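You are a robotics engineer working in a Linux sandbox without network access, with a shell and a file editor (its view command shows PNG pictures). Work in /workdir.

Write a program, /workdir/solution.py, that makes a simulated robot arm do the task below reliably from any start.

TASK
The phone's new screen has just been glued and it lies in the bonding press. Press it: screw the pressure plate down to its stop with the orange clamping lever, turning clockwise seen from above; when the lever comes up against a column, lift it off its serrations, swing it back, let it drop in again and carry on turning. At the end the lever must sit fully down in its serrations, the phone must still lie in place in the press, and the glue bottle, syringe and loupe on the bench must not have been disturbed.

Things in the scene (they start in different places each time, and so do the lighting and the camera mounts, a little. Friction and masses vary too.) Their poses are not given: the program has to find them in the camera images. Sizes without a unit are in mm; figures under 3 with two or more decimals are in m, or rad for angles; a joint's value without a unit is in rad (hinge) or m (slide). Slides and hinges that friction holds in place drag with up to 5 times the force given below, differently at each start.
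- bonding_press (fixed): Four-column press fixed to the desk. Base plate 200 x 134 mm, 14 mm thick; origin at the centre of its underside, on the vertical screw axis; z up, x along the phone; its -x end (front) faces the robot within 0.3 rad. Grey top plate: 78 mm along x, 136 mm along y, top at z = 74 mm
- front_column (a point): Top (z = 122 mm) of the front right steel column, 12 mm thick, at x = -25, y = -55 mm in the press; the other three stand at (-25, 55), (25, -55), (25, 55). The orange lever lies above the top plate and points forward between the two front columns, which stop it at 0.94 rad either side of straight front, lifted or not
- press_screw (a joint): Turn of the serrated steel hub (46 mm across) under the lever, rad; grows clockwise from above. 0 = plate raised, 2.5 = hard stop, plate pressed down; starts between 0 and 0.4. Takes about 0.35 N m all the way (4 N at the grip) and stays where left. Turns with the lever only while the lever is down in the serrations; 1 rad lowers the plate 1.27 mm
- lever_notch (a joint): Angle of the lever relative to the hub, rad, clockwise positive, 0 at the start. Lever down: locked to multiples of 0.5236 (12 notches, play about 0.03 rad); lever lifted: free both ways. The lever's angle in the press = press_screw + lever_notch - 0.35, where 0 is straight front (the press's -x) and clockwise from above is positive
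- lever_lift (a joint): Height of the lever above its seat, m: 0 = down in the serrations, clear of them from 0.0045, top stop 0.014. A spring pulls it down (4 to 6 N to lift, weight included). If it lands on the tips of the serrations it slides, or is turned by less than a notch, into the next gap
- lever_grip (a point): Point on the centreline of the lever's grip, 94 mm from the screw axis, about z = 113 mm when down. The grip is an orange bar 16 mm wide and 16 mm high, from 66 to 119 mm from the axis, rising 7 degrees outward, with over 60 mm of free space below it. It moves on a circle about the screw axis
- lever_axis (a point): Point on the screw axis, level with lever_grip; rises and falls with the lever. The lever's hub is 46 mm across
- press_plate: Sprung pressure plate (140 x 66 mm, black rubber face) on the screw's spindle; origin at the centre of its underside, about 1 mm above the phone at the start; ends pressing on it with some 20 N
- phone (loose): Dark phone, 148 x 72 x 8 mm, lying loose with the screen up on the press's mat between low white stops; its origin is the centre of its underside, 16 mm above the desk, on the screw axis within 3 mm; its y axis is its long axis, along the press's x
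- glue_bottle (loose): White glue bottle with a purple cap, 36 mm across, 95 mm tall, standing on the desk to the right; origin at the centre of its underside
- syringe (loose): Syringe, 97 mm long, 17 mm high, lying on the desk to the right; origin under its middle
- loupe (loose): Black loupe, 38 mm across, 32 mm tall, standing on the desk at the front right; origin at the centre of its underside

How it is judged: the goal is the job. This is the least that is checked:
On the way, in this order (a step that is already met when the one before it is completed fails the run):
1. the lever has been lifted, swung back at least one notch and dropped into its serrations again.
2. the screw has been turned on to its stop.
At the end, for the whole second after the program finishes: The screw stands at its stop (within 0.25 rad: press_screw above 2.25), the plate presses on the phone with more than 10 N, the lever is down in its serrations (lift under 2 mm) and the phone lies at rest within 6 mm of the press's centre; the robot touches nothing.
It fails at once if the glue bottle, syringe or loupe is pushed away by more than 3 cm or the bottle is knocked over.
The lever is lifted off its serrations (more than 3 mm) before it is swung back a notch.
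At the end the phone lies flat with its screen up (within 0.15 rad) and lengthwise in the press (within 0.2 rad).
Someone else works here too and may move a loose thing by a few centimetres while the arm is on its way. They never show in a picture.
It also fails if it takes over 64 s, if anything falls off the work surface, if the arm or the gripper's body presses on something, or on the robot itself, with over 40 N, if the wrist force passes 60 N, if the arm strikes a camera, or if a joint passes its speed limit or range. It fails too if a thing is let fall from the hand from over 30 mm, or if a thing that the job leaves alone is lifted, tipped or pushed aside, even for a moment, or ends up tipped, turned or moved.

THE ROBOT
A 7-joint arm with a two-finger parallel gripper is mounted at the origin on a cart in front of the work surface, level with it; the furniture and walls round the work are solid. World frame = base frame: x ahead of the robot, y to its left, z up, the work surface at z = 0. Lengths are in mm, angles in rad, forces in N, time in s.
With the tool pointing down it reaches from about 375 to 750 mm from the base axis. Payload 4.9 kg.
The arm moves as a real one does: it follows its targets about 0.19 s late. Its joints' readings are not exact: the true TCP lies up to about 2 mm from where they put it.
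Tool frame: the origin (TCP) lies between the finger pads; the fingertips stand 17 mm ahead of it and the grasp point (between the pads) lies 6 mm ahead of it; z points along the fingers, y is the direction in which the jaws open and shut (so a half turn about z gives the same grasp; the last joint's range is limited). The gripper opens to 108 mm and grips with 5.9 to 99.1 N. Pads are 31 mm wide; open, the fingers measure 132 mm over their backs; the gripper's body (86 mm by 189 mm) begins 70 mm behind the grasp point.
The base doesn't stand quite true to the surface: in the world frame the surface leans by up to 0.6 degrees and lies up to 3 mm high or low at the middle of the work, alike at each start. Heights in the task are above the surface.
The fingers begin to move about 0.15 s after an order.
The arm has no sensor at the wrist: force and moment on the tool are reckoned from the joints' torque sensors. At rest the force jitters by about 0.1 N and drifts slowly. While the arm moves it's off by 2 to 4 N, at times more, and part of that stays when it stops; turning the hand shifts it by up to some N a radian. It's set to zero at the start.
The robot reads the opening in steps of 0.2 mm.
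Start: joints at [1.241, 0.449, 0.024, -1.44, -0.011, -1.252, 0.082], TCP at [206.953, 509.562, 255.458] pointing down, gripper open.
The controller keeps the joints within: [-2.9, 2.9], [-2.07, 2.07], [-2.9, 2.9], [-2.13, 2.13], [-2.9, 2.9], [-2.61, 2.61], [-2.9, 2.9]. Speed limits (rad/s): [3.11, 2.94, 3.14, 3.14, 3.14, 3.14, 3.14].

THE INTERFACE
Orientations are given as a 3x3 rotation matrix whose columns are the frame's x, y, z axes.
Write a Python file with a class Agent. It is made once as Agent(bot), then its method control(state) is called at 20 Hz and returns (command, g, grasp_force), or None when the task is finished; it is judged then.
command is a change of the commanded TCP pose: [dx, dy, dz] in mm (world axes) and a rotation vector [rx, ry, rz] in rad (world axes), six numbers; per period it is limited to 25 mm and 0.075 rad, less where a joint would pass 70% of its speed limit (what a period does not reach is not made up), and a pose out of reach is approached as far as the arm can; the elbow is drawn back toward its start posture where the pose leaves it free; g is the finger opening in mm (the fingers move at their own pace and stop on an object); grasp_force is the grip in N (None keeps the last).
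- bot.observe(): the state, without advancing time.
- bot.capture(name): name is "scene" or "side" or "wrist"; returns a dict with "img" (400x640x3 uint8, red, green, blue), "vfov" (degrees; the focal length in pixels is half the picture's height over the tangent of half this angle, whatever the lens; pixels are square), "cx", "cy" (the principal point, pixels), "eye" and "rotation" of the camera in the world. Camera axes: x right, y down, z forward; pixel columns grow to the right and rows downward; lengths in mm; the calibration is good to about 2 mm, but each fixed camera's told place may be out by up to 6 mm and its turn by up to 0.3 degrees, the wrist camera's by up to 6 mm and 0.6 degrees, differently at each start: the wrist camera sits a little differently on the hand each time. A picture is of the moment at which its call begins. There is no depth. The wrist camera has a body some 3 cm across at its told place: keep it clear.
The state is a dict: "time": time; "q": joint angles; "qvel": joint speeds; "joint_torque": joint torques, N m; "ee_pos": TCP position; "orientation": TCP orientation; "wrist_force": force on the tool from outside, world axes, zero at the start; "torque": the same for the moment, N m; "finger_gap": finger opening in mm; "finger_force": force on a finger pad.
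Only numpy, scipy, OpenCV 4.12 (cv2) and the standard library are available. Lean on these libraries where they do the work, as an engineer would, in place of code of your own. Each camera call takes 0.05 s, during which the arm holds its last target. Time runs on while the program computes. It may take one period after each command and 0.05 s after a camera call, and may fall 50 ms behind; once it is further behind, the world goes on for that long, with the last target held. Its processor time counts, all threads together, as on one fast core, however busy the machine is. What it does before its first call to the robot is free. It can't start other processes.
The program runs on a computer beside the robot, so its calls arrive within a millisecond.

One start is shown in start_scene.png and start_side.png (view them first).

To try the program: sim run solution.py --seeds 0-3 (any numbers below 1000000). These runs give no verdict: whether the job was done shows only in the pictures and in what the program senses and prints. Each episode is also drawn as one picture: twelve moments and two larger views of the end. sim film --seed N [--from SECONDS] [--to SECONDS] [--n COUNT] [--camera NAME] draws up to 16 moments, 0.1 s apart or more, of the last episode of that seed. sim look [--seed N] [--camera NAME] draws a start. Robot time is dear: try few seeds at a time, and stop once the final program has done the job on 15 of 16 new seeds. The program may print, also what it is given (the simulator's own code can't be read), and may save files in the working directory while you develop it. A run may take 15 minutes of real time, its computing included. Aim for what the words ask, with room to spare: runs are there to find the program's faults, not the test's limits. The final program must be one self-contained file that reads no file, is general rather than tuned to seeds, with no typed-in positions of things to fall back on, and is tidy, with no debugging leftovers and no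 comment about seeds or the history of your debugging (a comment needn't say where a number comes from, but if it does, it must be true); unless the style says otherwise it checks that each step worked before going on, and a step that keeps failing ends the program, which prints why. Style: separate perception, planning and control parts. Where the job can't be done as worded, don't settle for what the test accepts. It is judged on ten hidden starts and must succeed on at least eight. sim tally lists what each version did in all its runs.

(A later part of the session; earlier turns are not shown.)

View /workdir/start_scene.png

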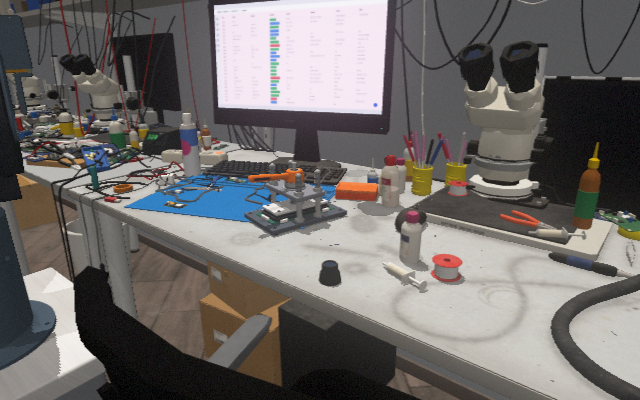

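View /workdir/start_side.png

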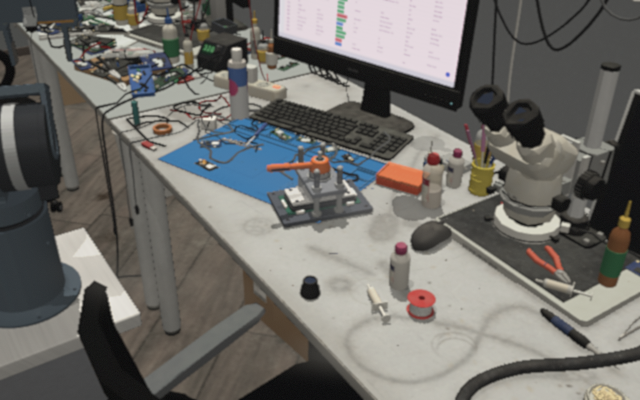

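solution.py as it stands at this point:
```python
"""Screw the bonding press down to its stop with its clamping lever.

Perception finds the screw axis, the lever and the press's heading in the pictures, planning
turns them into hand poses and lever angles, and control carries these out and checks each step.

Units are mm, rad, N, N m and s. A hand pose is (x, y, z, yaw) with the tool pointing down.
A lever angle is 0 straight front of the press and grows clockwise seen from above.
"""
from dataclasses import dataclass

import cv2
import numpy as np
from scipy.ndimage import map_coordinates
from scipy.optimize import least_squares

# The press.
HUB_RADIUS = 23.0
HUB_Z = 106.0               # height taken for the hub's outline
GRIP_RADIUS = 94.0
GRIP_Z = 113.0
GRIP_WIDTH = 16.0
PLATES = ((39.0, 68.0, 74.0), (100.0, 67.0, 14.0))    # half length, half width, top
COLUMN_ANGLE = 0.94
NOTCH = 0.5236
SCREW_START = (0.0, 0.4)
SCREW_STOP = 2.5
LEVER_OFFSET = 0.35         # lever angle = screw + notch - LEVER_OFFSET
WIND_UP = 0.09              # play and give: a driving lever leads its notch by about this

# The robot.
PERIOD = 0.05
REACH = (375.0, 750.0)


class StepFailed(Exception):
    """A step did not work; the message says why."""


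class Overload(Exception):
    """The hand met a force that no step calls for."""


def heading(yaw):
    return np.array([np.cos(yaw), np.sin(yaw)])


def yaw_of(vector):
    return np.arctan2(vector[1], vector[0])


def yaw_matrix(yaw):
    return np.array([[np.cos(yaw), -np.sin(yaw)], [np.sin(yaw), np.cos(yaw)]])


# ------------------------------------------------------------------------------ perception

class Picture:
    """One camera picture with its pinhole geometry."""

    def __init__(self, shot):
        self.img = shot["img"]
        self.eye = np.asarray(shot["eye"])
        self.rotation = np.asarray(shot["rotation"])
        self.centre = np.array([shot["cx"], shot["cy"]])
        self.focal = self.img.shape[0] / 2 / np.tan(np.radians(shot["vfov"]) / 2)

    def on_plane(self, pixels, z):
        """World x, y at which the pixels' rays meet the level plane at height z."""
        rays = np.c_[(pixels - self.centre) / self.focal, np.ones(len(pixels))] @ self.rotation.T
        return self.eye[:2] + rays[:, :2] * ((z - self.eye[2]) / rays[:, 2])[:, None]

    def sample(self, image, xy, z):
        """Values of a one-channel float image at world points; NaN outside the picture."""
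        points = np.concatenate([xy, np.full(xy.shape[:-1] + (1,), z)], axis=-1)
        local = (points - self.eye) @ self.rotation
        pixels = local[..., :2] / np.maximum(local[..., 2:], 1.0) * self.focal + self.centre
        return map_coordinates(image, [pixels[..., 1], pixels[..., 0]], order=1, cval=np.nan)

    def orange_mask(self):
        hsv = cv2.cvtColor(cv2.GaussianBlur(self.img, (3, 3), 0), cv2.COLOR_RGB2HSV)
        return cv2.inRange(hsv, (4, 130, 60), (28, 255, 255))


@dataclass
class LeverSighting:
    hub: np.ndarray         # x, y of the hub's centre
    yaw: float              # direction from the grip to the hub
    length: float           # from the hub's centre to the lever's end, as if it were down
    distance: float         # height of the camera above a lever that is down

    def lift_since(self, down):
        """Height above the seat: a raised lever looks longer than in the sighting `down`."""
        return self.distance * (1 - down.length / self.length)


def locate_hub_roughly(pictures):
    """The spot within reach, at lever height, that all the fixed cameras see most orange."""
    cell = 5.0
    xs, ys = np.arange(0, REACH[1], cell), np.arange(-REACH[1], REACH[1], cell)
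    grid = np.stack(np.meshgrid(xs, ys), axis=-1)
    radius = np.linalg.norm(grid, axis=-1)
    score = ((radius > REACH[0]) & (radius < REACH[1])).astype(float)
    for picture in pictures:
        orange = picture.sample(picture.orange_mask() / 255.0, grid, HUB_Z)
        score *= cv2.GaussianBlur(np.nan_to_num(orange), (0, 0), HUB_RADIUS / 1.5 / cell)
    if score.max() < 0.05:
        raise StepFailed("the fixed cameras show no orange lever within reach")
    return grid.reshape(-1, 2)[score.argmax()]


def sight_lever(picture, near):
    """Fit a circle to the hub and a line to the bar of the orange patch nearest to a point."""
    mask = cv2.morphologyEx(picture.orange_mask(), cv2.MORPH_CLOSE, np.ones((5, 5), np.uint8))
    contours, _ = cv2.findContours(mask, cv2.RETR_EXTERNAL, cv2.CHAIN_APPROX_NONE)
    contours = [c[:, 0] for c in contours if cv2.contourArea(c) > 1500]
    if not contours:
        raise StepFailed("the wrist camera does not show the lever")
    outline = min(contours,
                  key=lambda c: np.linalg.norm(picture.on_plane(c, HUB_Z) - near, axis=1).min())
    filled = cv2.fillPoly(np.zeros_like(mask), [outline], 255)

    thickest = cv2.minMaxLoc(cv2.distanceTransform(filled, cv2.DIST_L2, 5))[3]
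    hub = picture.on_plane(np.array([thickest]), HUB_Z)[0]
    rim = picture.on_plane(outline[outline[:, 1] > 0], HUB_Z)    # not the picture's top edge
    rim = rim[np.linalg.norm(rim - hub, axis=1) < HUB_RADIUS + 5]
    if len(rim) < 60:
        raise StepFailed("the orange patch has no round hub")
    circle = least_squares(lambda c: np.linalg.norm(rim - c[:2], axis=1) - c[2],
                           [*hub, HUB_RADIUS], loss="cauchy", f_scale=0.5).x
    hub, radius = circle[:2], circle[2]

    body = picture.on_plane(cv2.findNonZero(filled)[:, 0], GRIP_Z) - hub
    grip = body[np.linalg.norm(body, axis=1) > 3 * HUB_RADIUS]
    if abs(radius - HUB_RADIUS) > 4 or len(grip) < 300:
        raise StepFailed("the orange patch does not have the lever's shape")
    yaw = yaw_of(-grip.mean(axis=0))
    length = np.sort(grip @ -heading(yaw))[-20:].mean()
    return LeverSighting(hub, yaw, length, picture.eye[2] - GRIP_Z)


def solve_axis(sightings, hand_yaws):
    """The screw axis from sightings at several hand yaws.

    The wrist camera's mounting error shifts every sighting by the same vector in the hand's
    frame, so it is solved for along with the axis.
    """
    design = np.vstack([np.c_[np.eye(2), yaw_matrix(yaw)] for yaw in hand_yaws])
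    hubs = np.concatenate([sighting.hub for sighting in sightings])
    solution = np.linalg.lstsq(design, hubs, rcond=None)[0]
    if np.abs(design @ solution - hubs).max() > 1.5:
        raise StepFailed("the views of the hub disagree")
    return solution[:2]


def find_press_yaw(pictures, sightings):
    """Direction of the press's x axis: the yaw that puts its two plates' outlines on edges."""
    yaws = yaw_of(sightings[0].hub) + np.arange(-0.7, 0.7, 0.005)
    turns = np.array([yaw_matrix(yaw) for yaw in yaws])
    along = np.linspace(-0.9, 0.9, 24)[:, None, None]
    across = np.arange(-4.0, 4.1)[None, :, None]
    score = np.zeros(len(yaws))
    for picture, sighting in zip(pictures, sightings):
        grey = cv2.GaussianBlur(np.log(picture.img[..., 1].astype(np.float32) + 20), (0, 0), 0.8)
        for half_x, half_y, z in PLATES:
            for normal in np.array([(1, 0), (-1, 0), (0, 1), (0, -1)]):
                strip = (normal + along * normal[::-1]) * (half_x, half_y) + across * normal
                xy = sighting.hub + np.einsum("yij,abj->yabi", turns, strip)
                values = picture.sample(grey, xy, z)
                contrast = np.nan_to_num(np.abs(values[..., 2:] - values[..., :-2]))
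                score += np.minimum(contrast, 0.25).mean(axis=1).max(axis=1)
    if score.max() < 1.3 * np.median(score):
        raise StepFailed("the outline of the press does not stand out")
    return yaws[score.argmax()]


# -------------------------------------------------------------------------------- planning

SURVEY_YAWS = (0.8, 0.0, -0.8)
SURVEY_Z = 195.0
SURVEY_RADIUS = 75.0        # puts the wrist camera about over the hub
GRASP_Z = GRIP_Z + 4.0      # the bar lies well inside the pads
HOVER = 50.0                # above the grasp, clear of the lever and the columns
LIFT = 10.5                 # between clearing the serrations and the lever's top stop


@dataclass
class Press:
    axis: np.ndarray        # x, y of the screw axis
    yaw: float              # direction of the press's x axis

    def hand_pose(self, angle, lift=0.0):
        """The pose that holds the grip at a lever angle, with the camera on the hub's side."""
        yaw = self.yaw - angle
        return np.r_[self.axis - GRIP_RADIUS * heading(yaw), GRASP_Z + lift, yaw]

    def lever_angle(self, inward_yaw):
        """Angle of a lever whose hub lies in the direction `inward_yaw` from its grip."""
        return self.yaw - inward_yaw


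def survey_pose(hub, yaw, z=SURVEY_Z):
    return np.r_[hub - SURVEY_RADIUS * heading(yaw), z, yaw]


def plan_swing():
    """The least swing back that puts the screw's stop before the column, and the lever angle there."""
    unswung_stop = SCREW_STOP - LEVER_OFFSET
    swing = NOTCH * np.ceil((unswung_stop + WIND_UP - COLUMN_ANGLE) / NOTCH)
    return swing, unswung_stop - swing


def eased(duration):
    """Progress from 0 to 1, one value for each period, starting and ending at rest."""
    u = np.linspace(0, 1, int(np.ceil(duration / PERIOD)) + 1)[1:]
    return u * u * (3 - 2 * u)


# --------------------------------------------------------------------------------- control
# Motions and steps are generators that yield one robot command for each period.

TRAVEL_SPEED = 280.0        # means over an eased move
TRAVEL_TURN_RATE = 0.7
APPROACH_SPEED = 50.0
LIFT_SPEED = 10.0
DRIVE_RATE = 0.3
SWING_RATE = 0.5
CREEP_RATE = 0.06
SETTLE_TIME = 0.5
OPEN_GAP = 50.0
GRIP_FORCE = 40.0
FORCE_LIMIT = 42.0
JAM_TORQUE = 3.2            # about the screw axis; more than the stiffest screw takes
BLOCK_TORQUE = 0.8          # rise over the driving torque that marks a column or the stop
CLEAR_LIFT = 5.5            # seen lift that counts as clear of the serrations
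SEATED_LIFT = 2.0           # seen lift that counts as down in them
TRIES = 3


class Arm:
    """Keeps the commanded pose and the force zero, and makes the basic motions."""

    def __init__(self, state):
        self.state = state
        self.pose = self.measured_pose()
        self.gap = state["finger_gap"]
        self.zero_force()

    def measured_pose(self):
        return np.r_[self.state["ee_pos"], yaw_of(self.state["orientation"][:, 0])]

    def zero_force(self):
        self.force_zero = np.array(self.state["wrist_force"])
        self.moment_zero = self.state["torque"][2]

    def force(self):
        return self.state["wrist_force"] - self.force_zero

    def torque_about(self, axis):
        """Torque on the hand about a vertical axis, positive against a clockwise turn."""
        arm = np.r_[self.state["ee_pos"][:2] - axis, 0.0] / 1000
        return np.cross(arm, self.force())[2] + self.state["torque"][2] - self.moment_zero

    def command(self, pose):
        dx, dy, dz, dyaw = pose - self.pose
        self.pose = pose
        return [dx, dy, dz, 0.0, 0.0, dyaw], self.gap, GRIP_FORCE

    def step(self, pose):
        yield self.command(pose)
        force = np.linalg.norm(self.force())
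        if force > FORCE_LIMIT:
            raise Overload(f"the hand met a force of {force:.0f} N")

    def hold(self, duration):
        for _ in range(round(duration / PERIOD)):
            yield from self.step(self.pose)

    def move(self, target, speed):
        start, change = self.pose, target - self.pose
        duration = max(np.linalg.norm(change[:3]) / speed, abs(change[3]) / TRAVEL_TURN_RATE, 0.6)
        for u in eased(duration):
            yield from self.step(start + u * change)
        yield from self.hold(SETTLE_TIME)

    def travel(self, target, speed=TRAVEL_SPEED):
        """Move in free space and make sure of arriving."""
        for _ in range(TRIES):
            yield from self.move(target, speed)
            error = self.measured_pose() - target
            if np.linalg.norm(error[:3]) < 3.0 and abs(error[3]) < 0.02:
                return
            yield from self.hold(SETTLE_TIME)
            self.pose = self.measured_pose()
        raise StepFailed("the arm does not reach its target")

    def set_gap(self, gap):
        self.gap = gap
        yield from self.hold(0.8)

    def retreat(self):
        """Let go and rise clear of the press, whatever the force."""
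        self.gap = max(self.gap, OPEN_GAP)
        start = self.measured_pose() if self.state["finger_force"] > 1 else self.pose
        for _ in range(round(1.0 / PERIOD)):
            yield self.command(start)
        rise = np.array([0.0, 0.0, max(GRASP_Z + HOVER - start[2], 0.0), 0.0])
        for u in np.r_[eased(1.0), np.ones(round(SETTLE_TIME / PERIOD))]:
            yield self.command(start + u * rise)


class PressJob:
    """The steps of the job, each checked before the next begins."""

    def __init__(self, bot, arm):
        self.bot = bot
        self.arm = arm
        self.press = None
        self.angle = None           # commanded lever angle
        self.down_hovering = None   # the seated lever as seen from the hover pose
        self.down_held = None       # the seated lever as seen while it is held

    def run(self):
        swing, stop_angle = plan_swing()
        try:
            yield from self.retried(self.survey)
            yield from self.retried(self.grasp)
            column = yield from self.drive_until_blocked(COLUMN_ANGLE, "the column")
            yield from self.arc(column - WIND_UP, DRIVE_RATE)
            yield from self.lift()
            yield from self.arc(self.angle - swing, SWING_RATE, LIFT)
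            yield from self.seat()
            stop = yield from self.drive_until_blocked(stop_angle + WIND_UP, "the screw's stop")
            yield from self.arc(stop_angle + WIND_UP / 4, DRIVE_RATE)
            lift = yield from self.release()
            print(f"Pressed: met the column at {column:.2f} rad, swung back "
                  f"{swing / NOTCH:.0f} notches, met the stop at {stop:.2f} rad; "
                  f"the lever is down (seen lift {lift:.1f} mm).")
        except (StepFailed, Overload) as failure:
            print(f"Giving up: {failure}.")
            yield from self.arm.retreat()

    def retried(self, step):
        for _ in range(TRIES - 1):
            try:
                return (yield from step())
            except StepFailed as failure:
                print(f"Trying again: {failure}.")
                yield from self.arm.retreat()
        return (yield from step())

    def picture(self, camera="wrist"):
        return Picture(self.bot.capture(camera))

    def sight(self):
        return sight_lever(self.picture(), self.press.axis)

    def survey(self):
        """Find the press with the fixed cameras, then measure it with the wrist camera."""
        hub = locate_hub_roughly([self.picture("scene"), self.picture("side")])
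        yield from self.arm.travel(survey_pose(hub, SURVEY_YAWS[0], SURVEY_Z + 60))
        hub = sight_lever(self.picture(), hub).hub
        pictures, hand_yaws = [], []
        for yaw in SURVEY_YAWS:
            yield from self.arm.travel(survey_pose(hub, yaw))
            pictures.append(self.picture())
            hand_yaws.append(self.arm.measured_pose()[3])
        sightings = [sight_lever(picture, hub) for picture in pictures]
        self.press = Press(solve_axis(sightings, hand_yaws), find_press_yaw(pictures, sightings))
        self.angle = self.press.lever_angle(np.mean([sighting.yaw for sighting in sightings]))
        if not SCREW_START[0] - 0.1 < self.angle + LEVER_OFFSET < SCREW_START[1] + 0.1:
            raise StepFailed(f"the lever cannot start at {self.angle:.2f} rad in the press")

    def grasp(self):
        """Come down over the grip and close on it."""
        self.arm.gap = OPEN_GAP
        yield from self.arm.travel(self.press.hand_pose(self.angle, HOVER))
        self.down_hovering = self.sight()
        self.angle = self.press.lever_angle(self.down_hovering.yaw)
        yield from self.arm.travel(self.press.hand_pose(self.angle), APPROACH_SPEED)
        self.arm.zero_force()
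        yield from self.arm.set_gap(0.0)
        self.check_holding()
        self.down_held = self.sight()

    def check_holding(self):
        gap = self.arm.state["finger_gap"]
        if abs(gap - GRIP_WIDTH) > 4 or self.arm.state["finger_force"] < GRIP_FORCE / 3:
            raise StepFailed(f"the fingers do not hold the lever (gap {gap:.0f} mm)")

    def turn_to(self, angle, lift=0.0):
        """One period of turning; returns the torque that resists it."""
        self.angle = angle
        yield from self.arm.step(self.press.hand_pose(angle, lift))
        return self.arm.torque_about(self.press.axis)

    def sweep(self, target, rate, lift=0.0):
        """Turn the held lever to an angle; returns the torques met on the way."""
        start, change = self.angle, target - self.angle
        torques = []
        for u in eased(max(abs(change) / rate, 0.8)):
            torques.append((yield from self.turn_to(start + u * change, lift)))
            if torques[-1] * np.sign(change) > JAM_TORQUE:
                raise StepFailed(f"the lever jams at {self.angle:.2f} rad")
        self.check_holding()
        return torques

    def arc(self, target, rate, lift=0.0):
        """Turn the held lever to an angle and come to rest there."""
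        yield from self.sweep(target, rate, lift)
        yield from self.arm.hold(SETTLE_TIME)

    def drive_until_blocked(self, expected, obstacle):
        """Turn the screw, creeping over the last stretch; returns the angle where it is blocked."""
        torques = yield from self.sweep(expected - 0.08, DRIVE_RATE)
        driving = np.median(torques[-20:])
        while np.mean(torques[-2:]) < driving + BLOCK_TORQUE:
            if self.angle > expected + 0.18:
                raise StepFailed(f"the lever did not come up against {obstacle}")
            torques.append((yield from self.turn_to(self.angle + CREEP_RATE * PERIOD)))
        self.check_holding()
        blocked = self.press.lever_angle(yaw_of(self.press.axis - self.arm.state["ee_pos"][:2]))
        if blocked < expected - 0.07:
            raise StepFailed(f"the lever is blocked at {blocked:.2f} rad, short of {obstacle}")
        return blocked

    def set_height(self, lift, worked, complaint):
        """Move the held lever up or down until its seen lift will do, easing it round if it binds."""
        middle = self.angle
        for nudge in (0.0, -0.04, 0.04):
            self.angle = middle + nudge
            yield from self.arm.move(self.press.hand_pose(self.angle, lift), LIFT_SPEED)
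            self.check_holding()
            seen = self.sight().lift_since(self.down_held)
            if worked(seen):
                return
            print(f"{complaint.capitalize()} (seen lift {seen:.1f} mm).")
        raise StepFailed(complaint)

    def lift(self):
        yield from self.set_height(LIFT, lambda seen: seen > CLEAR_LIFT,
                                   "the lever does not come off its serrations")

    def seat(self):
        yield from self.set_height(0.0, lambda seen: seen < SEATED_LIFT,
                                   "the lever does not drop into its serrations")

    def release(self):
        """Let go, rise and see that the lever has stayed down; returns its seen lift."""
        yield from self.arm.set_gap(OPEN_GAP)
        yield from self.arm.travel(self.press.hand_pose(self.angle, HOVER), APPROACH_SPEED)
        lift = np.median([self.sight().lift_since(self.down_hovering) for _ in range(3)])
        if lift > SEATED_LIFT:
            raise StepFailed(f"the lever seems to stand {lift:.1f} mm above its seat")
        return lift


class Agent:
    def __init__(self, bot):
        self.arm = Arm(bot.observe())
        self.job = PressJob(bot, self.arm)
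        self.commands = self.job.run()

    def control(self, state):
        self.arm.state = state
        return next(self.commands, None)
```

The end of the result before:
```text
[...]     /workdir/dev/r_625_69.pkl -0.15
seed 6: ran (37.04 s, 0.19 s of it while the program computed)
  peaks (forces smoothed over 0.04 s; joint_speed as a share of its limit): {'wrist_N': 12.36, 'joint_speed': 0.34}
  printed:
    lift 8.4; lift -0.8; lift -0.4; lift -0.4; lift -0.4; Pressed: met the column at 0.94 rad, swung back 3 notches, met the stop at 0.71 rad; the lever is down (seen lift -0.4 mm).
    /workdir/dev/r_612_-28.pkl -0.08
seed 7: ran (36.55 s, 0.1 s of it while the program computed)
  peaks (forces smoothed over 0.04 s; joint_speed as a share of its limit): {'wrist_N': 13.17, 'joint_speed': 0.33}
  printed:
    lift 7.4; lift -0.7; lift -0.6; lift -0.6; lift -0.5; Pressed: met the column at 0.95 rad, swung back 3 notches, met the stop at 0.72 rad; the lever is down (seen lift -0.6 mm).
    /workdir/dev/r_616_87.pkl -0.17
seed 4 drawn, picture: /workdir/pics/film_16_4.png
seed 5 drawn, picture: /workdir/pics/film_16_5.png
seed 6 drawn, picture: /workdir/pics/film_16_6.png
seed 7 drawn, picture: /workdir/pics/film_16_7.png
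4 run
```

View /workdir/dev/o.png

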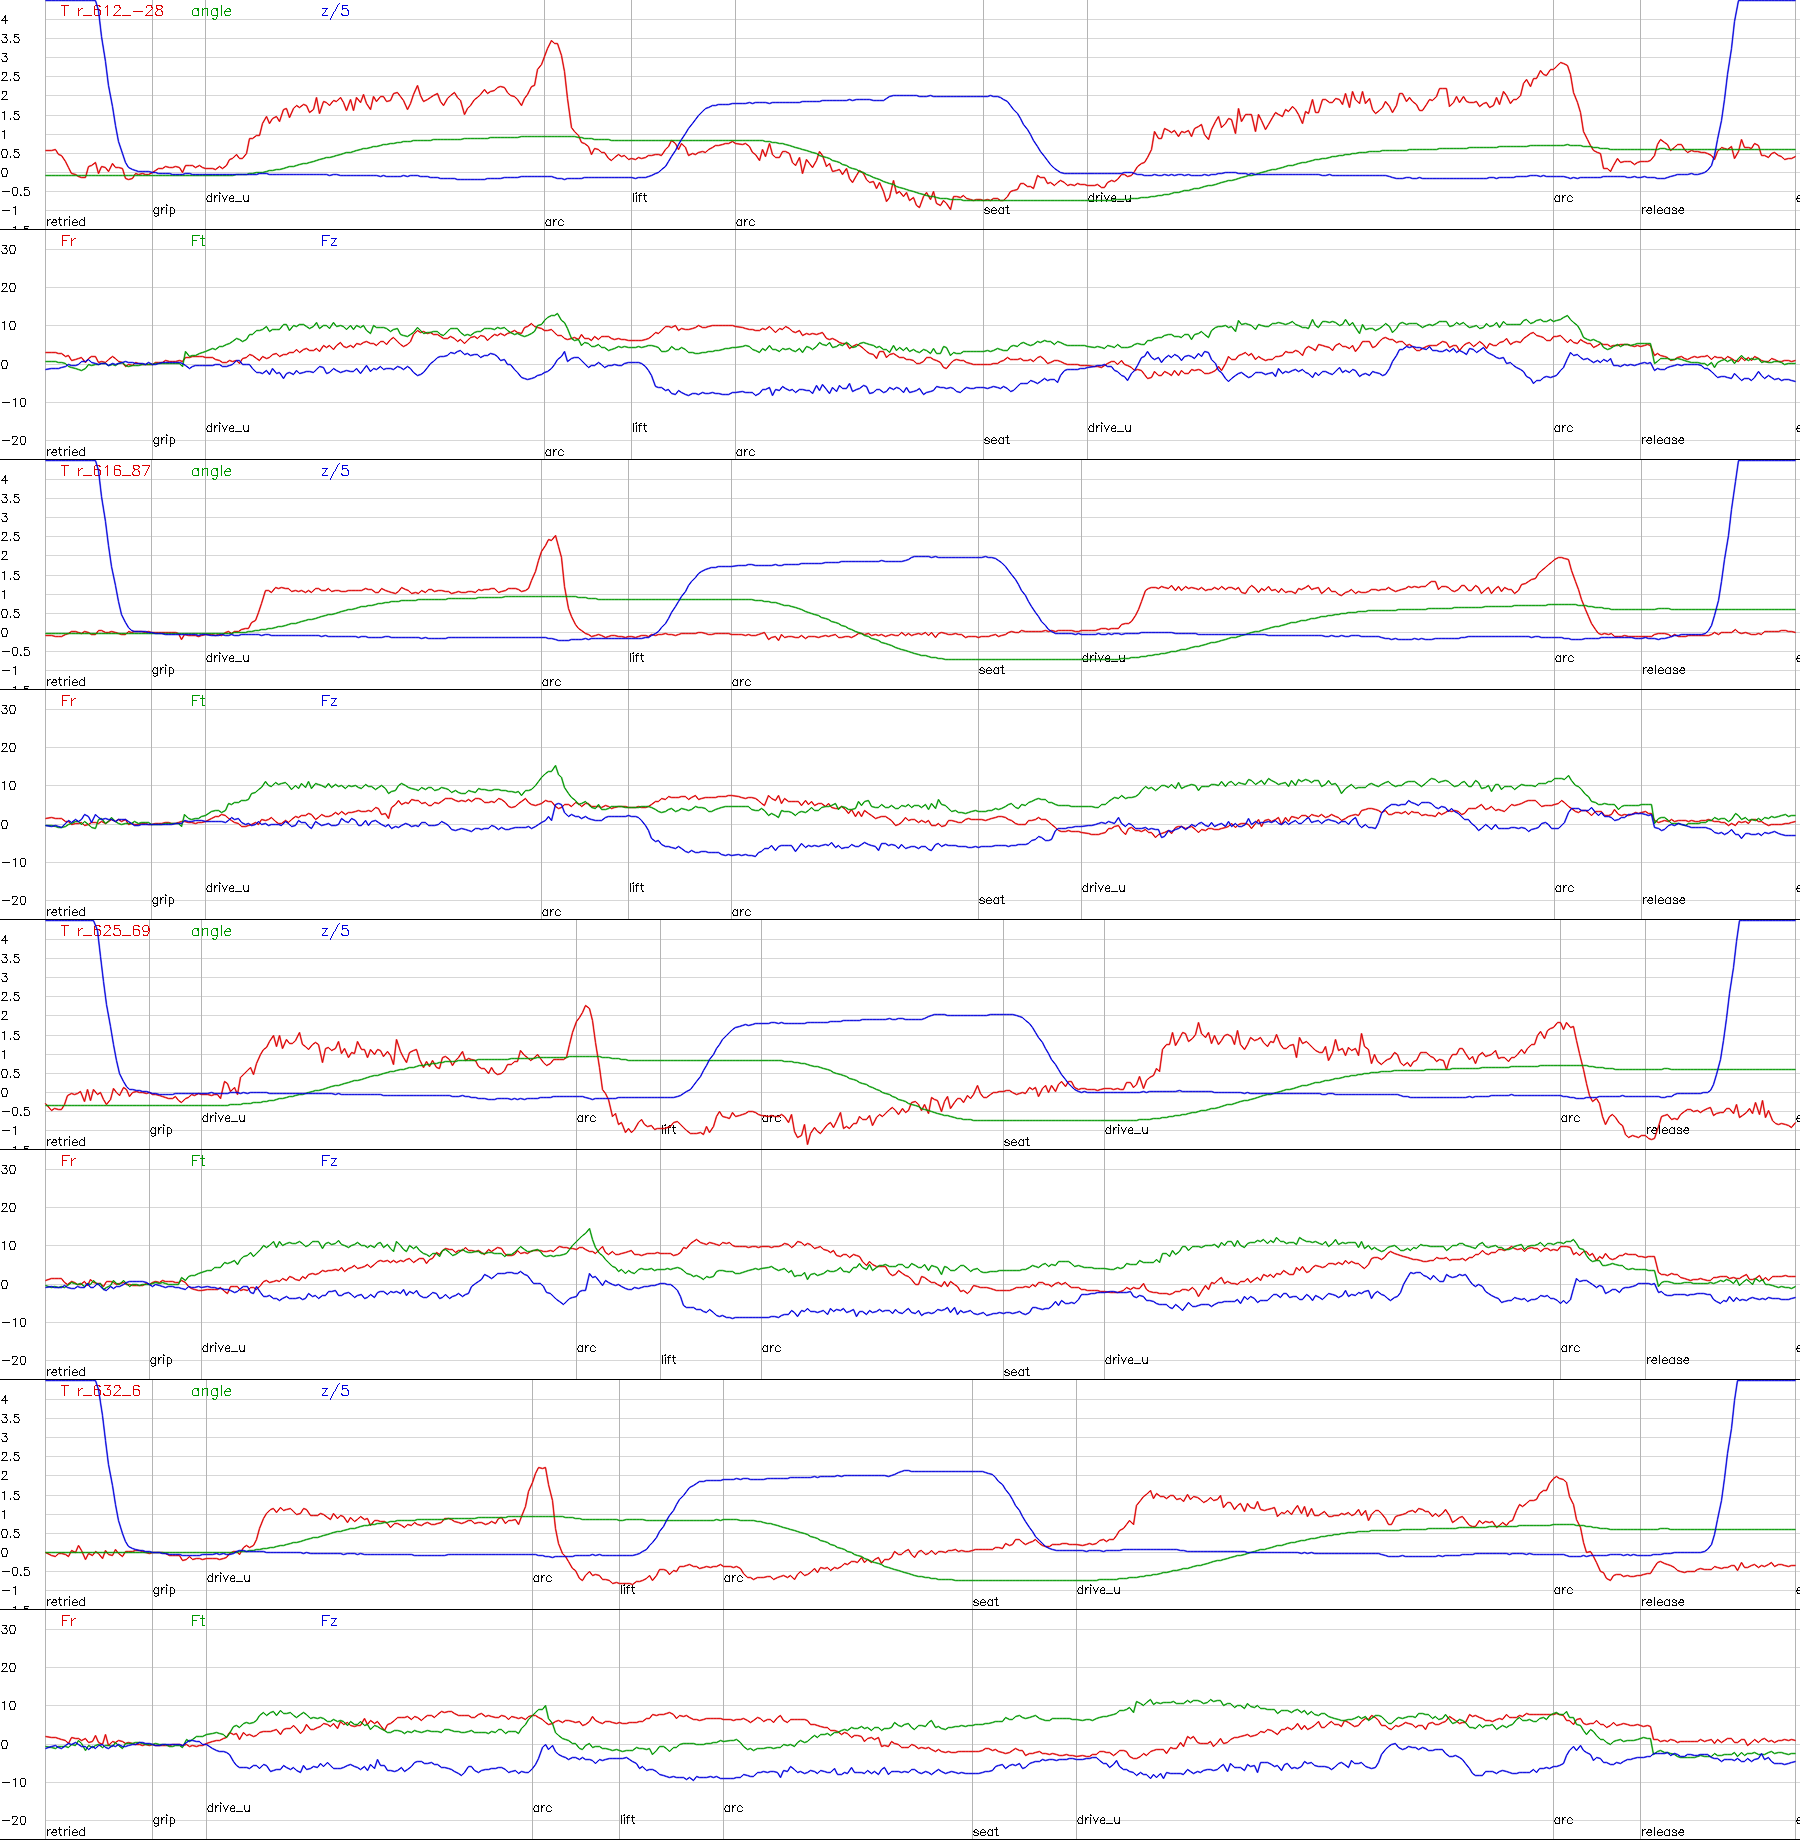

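```bash
cd /workdir; python3 - <<'E'
s=open('solution.py').read()
a=s.index("    def drive_until_blocked"); b=s.index("    def set_height")
s=s[:a]+'''    def drive_until_blocked(self, expected, obstacle):
        """Turn the screw, creeping over the last stretch; returns the angle where it is blocked.

        The torque reading wanders, so a small rise counts only where the obstacle should be.
        """
        torques = yield from self.sweep(expected - 0.08, DRIVE_RATE)
        driving = np.median(torques[-20:])
        while self.angle < expected + 0.18:
            torques.append((yield from self.turn_to(self.angle + CREEP_RATE * PERIOD)))
            rise = np.mean(torques[-3:]) - driving
            reached = self.press.lever_angle(yaw_of(self.press.axis - self.arm.state["ee_pos"][:2]))
            if (rise > BLOCK_TORQUE and reached > expected - 0.02) or rise > 2.5 * BLOCK_TORQUE:
                self.check_holding()
                if reached < expected - 0.07:
                    raise StepFailed(f"the lever is blocked at {reached:.2f} rad, short of {obstacle}")
                return reached
        raise StepFailed(f"the lever did not come up against {obstacle}")

'''+s[b:]
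s=s.replace("JAM_TORQUE = 3.2 ","JAM_TORQUE = 4.0 ").replace("SEATED_LIFT = 2.0 ","SEATED_LIFT = 2.5 ")
s=s.replace("""WIND_UP / 4, DRIVE_RATE)
""","""WIND_UP / 4, DRIVE_RATE)
            yield from self.seat()
""")
s=s.replace("lift = np.median([self.sight().lift_since(self.down_hovering) for _ in range(3)])","lift = self.sight().lift_since(self.down_hovering)")
s=s.replace("""            column = yield from self.drive_until_blocked(COLUMN_ANGLE, "the column")
            yield from self.arc(column - WIND_UP, DRIVE_RATE)
""","""            column = yield from self.drive_until_blocked(COLUMN_ANGLE, "the column")
            yield from self.arc(column - WIND_UP, DRIVE_RATE)    # loaded teeth would bind
""")
open('solution.py','w').write(s)
E
sim run solution.py --seeds 100-107
```

```text
seed 100: ran (37.77 s, 0.12 s of it while the program computed)
  peaks (forces smoothed over 0.04 s; joint_speed as a share of its limit): {'wrist_N': 13.49, 'joint_speed': 0.34}
  printed:
    Pressed: met the column at 0.94 rad, swung back 3 notches, met the stop at 0.72 rad; the lever is down (seen lift -2.3 mm).
seed 101: ran (37.93 s, 0.18 s of it while the program computed)
  peaks (forces smoothed over 0.04 s; joint_speed as a share of its limit): {'wrist_N': 13.08, 'joint_speed': 0.34}
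  printed:
    Pressed: met the column at 0.95 rad, swung back 3 notches, met the stop at 0.72 rad; the lever is down (seen lift -0.9 mm).
seed 102: ran (37.13 s, 0.18 s of it while the program computed)
  peaks (forces smoothed over 0.04 s; joint_speed as a share of its limit): {'wrist_N': 13.64, 'joint_speed': 0.34}
  printed:
    Pressed: met the column at 0.94 rad, swung back 3 notches, met the stop at 0.70 rad; the lever is down (seen lift -1.1 mm).
seed 103: ran (38.56 s, 0.26 s of it while the program computed)
  peaks (forces smoothed over 0.04 s; joint_speed as a share of its limit): {'wrist_N': 13.89, 'joint_speed': 0.34}
  printed:
    Pressed: met the column at 0.93 rad, swung back 3 notches, met the stop at 0.71 rad; the lever is down (seen lift -0.7 mm).
seed 104: ran (37.61 s, 0.16 s of it while the program computed)
  peaks (forces smoothed over 0.04 s; joint_speed as a share of its limit): {'wrist_N': 13.13, 'joint_speed': 0.34}
  printed:
    Pressed: met the column at 0.94 rad, swung back 3 notches, met the stop at 0.71 rad; the lever is down (seen lift -1.3 mm).
seed 105: ran (38.24 s, 0.19 s of it while the program computed)
  peaks (forces smoothed over 0.04 s; joint_speed as a share of its limit): {'wrist_N': 13.88, 'joint_speed': 0.33}
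  printed:
    Pressed: met the column at 0.95 rad, swung back 3 notches, met the stop at 0.72 rad; the lever is down (seen lift -1.0 mm).
seed 106: ran (38.77 s, 0.22 s of it while the program computed)
  peaks (forces smoothed over 0.04 s; joint_speed as a share of its limit): {'wrist_N': 12.8, 'joint_speed': 0.34}
  printed:
    Pressed: met the column at 0.93 rad, swung back 3 notches, met the stop at 0.70 rad; the lever is down (seen lift -0.1 mm).
seed 107: ran (39.94 s, 0.19 s of it while the program computed)
  peaks (forces smoothed over 0.04 s; joint_speed as a share of its limit): {'wrist_N': 12.68, 'joint_speed': 0.34}
  printed:
    Pressed: met the column at 0.94 rad, swung back 3 notches, met the stop at 0.73 rad; the lever is down (seen lift -0.1 mm).
seed 100 drawn, picture: /workdir/pics/film_24_100.png
seed 101 drawn, picture: /workdir/pics/film_24_101.png
seed 102 drawn, picture: /workdir/pics/film_24_102.png
seed 103 drawn, picture: /workdir/pics/film_24_103.png
seed 104 drawn, picture: /workdir/pics/film_24_104.png
seed 105 drawn, picture: /workdir/pics/film_24_105.png
seed 106 drawn, picture: /workdir/pics/film_24_106.png
seed 107 drawn, picture: /workdir/pics/film_24_107.png
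8 run
```

```bash
cd /workdir; cat > dev/sheet.py <<'E'
import sys,cv2,numpy as np
rows=[]
for f in sys.argv[1:]:
    im=cv2.imread(f);z=lambda a:cv2.resize(a,(480,300),interpolation=cv2.INTER_CUBIC)
    rows.append(np.hstack([z(im[80:180,100:260]),z(im[530:630,1000:1160]),z(im[675:1050,0:600]),z(im[820:1045,740:1100])]))
cv2.imwrite('dev/o.png',np.vstack(rows))
E
python3 dev/sheet.py pics/film_24_10?.png
```

View /workdir/dev/o.png

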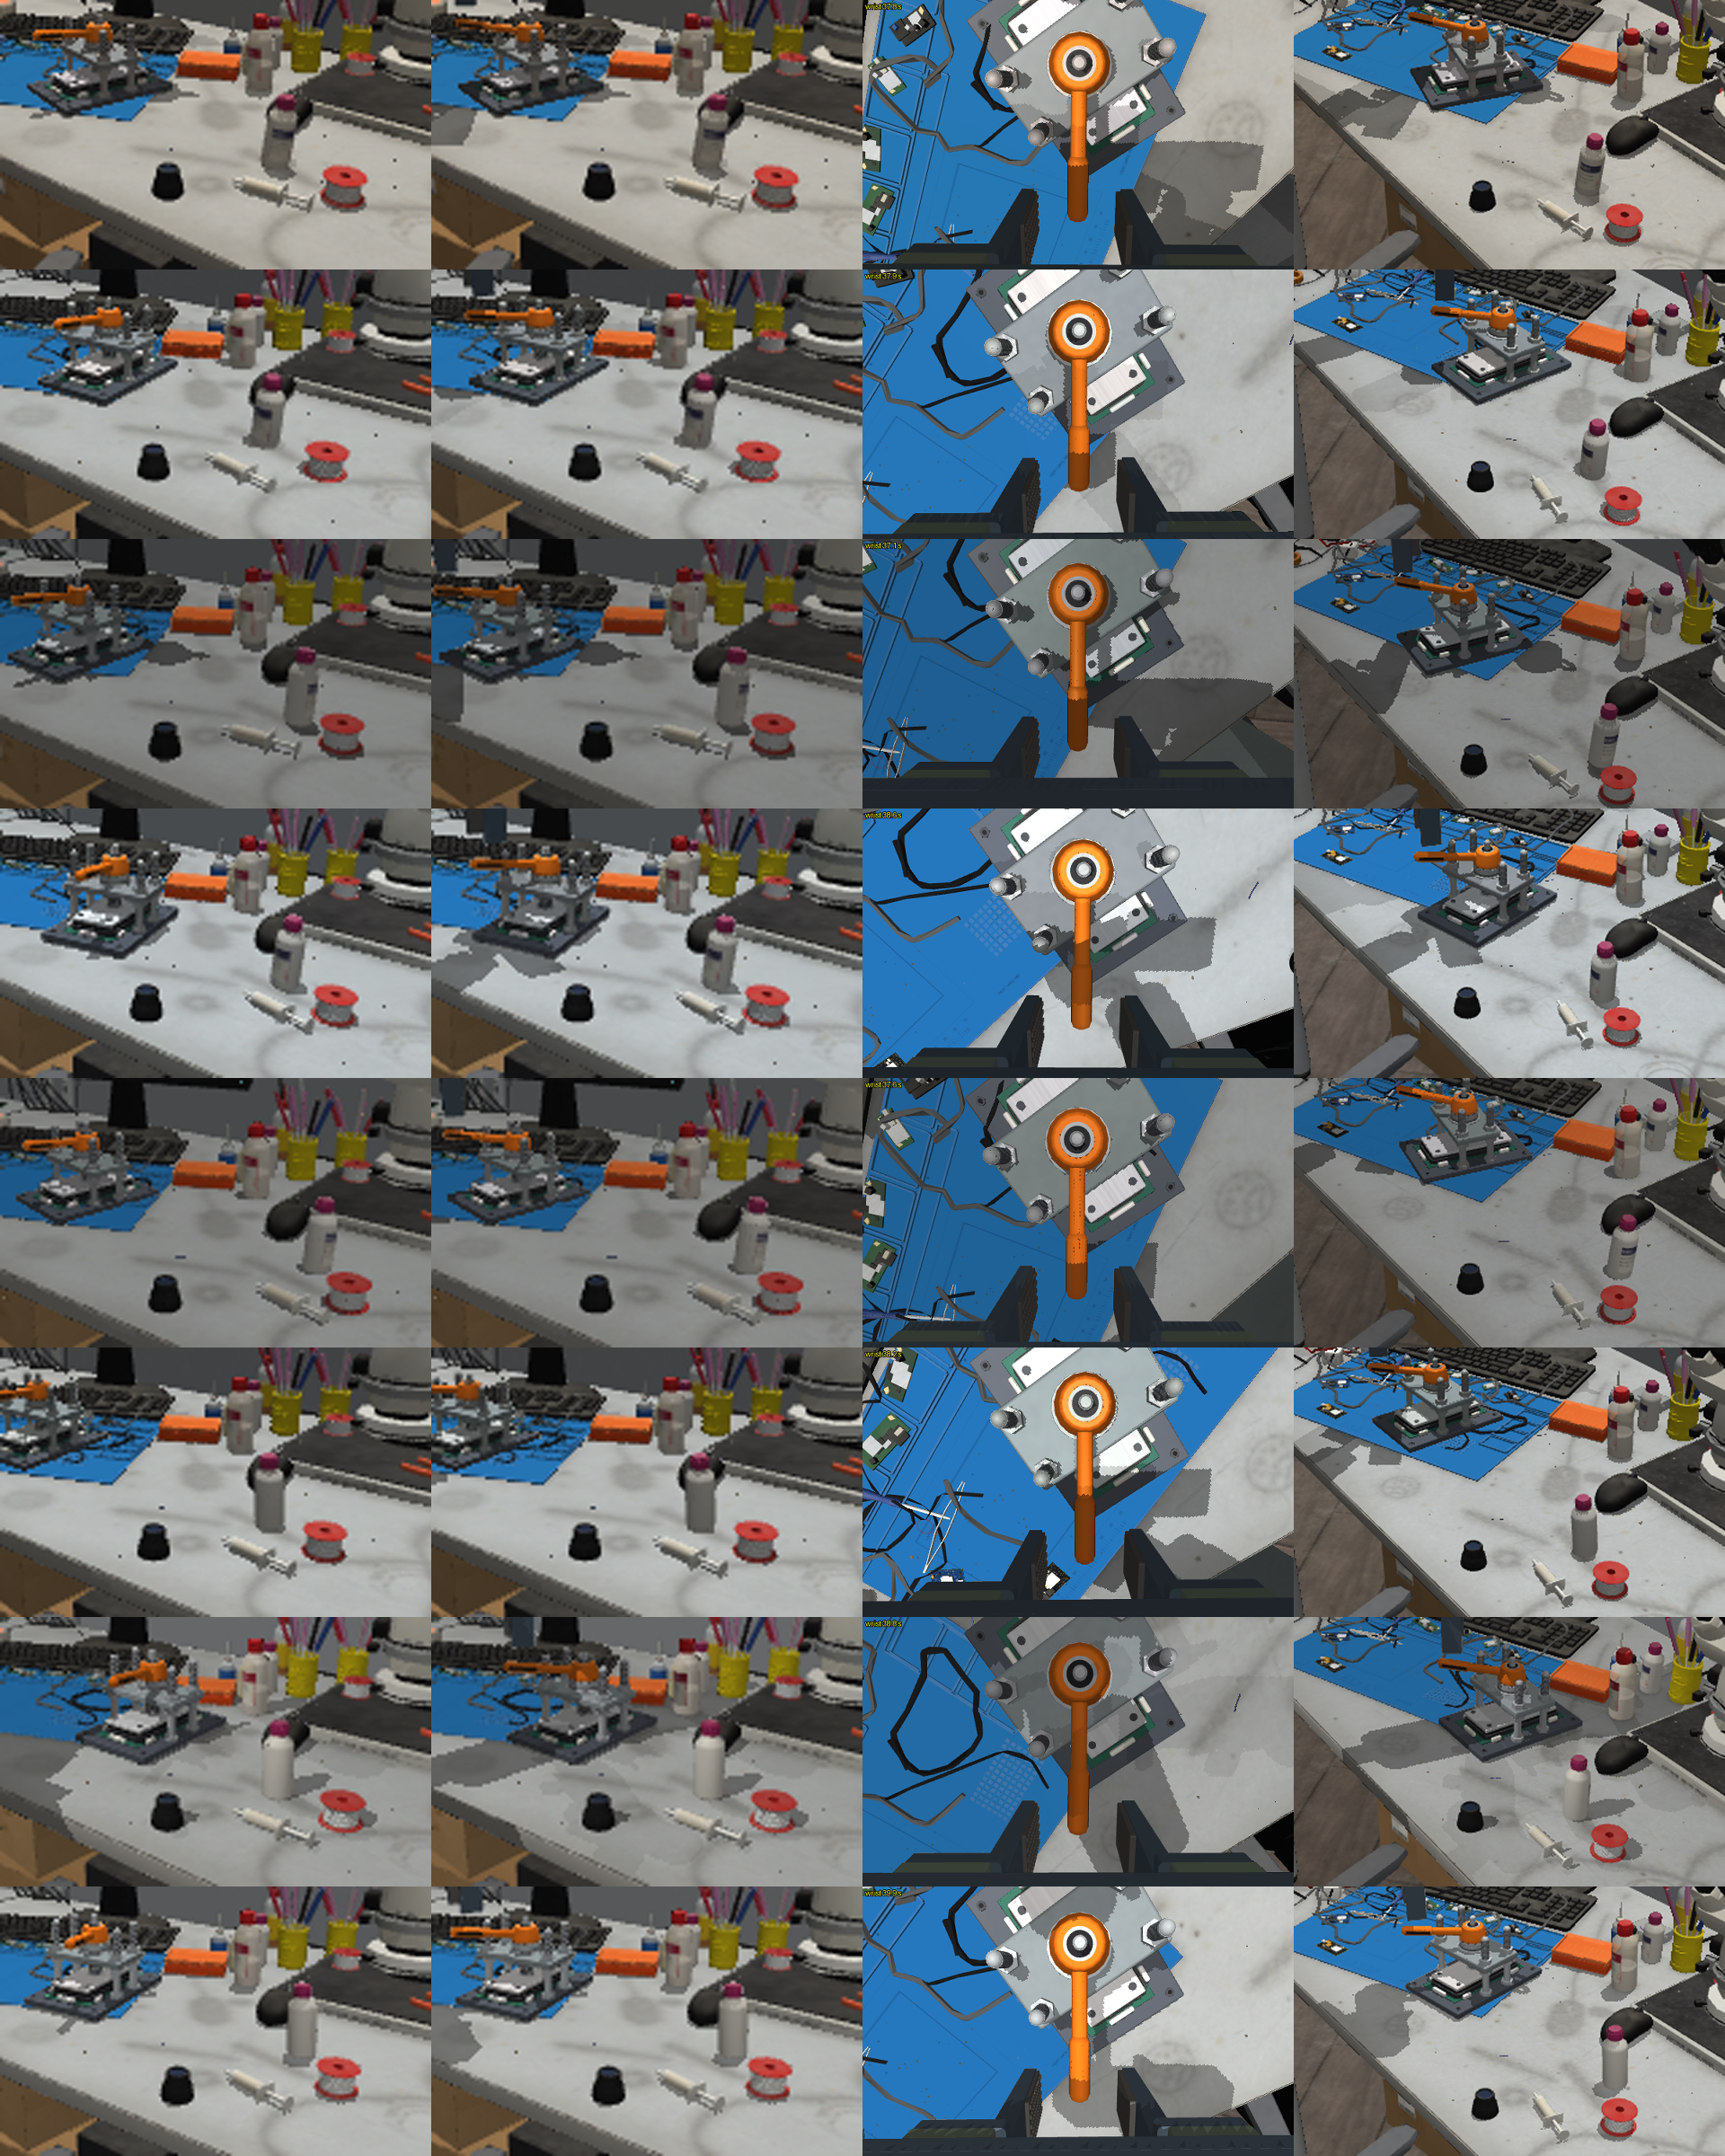

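```bash
cd /workdir; cp solution.py dev/old.py; python3 - <<'E'
s=open('solution.py').read()
s=s.replace("""    length = np.sort(grip @ -heading(yaw))[-20:].mean()
    return LeverSighting(hub, yaw, length, picture.eye[2] - GRIP_Z)
""",'''    length = refine_length(picture, hub, yaw, (grip @ -heading(yaw)).max())
    return LeverSighting(hub, yaw, length, picture.eye[2] - GRIP_Z)


def refine_length(picture, hub, yaw, rough):
    """The lever's length to a fraction of a pixel: where the red falls off at the bar's end."""
    along = rough + np.arange(-3.0, 3.1, 0.25)
    strip = np.stack(np.meshgrid(-along, np.arange(-3.0, 3.1)), axis=-1)
    redness = picture.img[..., 0].astype(np.float32) - picture.img[..., 2]
    profile = picture.sample(redness, hub + strip @ yaw_matrix(yaw).T, GRIP_Z).mean(axis=0)
    fall = np.maximum(np.nan_to_num(-np.gradient(profile)), 0.0)
    return np.average(along, weights=fall ** 2 + 1e-6)
''')
open('solution.py','w').write(s)
E
cat > dev/v5.py <<'E'
import sys,pickle,glob;sys.path[:0]=['.','dev']
import solution,old,numpy as np,cv2
for f in sorted(glob.glob('dev/[lr]_*.pkl')):
    log,axis,yaw,pics=pickle.load(open(f,'rb'))
    C=[p[-1] for p in pics]
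    hov,end,held,lift,low=([C[i] for i in (4,10,6,8,9)] if '/l_' in f else [C[i] for i in (6,10,7,8,9)])
    for m in (old,solution):
        S=lambda c:m.sight_lever(m.Picture(c),axis)
        print(f,m.__name__,'lift %.1f (hand %.1f) low %.1f (hand %.1f) end %.1f'%(S(lift).lift_since(S(held)),lift['eye'][2]-held['eye'][2],S(low).lift_since(S(held)),low['eye'][2]-held['eye'][2],S(end).lift_since(S(hov))))
E
python3 dev/v5.py
```

```text
dev/l_-37.pkl old lift 7.4 (hand 7.7) low -0.5 (hand 0.3) end 0.7
dev/l_-37.pkl solution lift 8.0 (hand 7.7) low -0.1 (hand 0.3) end 0.2
dev/l_-43.pkl old lift 5.3 (hand 7.3) low 0.0 (hand 0.4) end -0.8
dev/l_-43.pkl solution lift 6.3 (hand 7.3) low 0.0 (hand 0.4) end 0.3
dev/l_-50.pkl old lift 8.6 (hand 7.8) low -0.2 (hand 0.3) end 1.0
dev/l_-50.pkl solution lift 8.1 (hand 7.8) low -0.3 (hand 0.3) end 0.4
dev/l_99.pkl old lift 5.5 (hand 7.8) low 1.2 (hand 1.0) end 0.6
dev/l_99.pkl solution lift 6.2 (hand 7.8) low 1.5 (hand 1.0) end 0.6
dev/r_612_-28.pkl old lift 8.4 (hand 9.2) low -0.8 (hand 0.1) end -0.4
dev/r_612_-28.pkl solution lift 9.1 (hand 9.2) low -0.3 (hand 0.1) end -0.3
dev/r_616_87.pkl old lift 7.4 (hand 9.0) low -0.7 (hand 0.2) end -0.6
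dev/r_616_87.pkl solution lift 8.2 (hand 9.0) low -0.3 (hand 0.2) end 0.3
dev/r_625_69.pkl old lift 8.9 (hand 9.1) low -0.2 (hand 0.1) end -1.1
dev/r_625_69.pkl solution lift 9.2 (hand 9.1) low -0.0 (hand 0.1) end 0.1
dev/r_632_6.pkl old lift 9.8 (hand 9.8) low 0.3 (hand 0.6) end -1.6
dev/r_632_6.pkl solution lift 9.8 (hand 9.8) low 0.2 (hand 0.6) end 0.0
```

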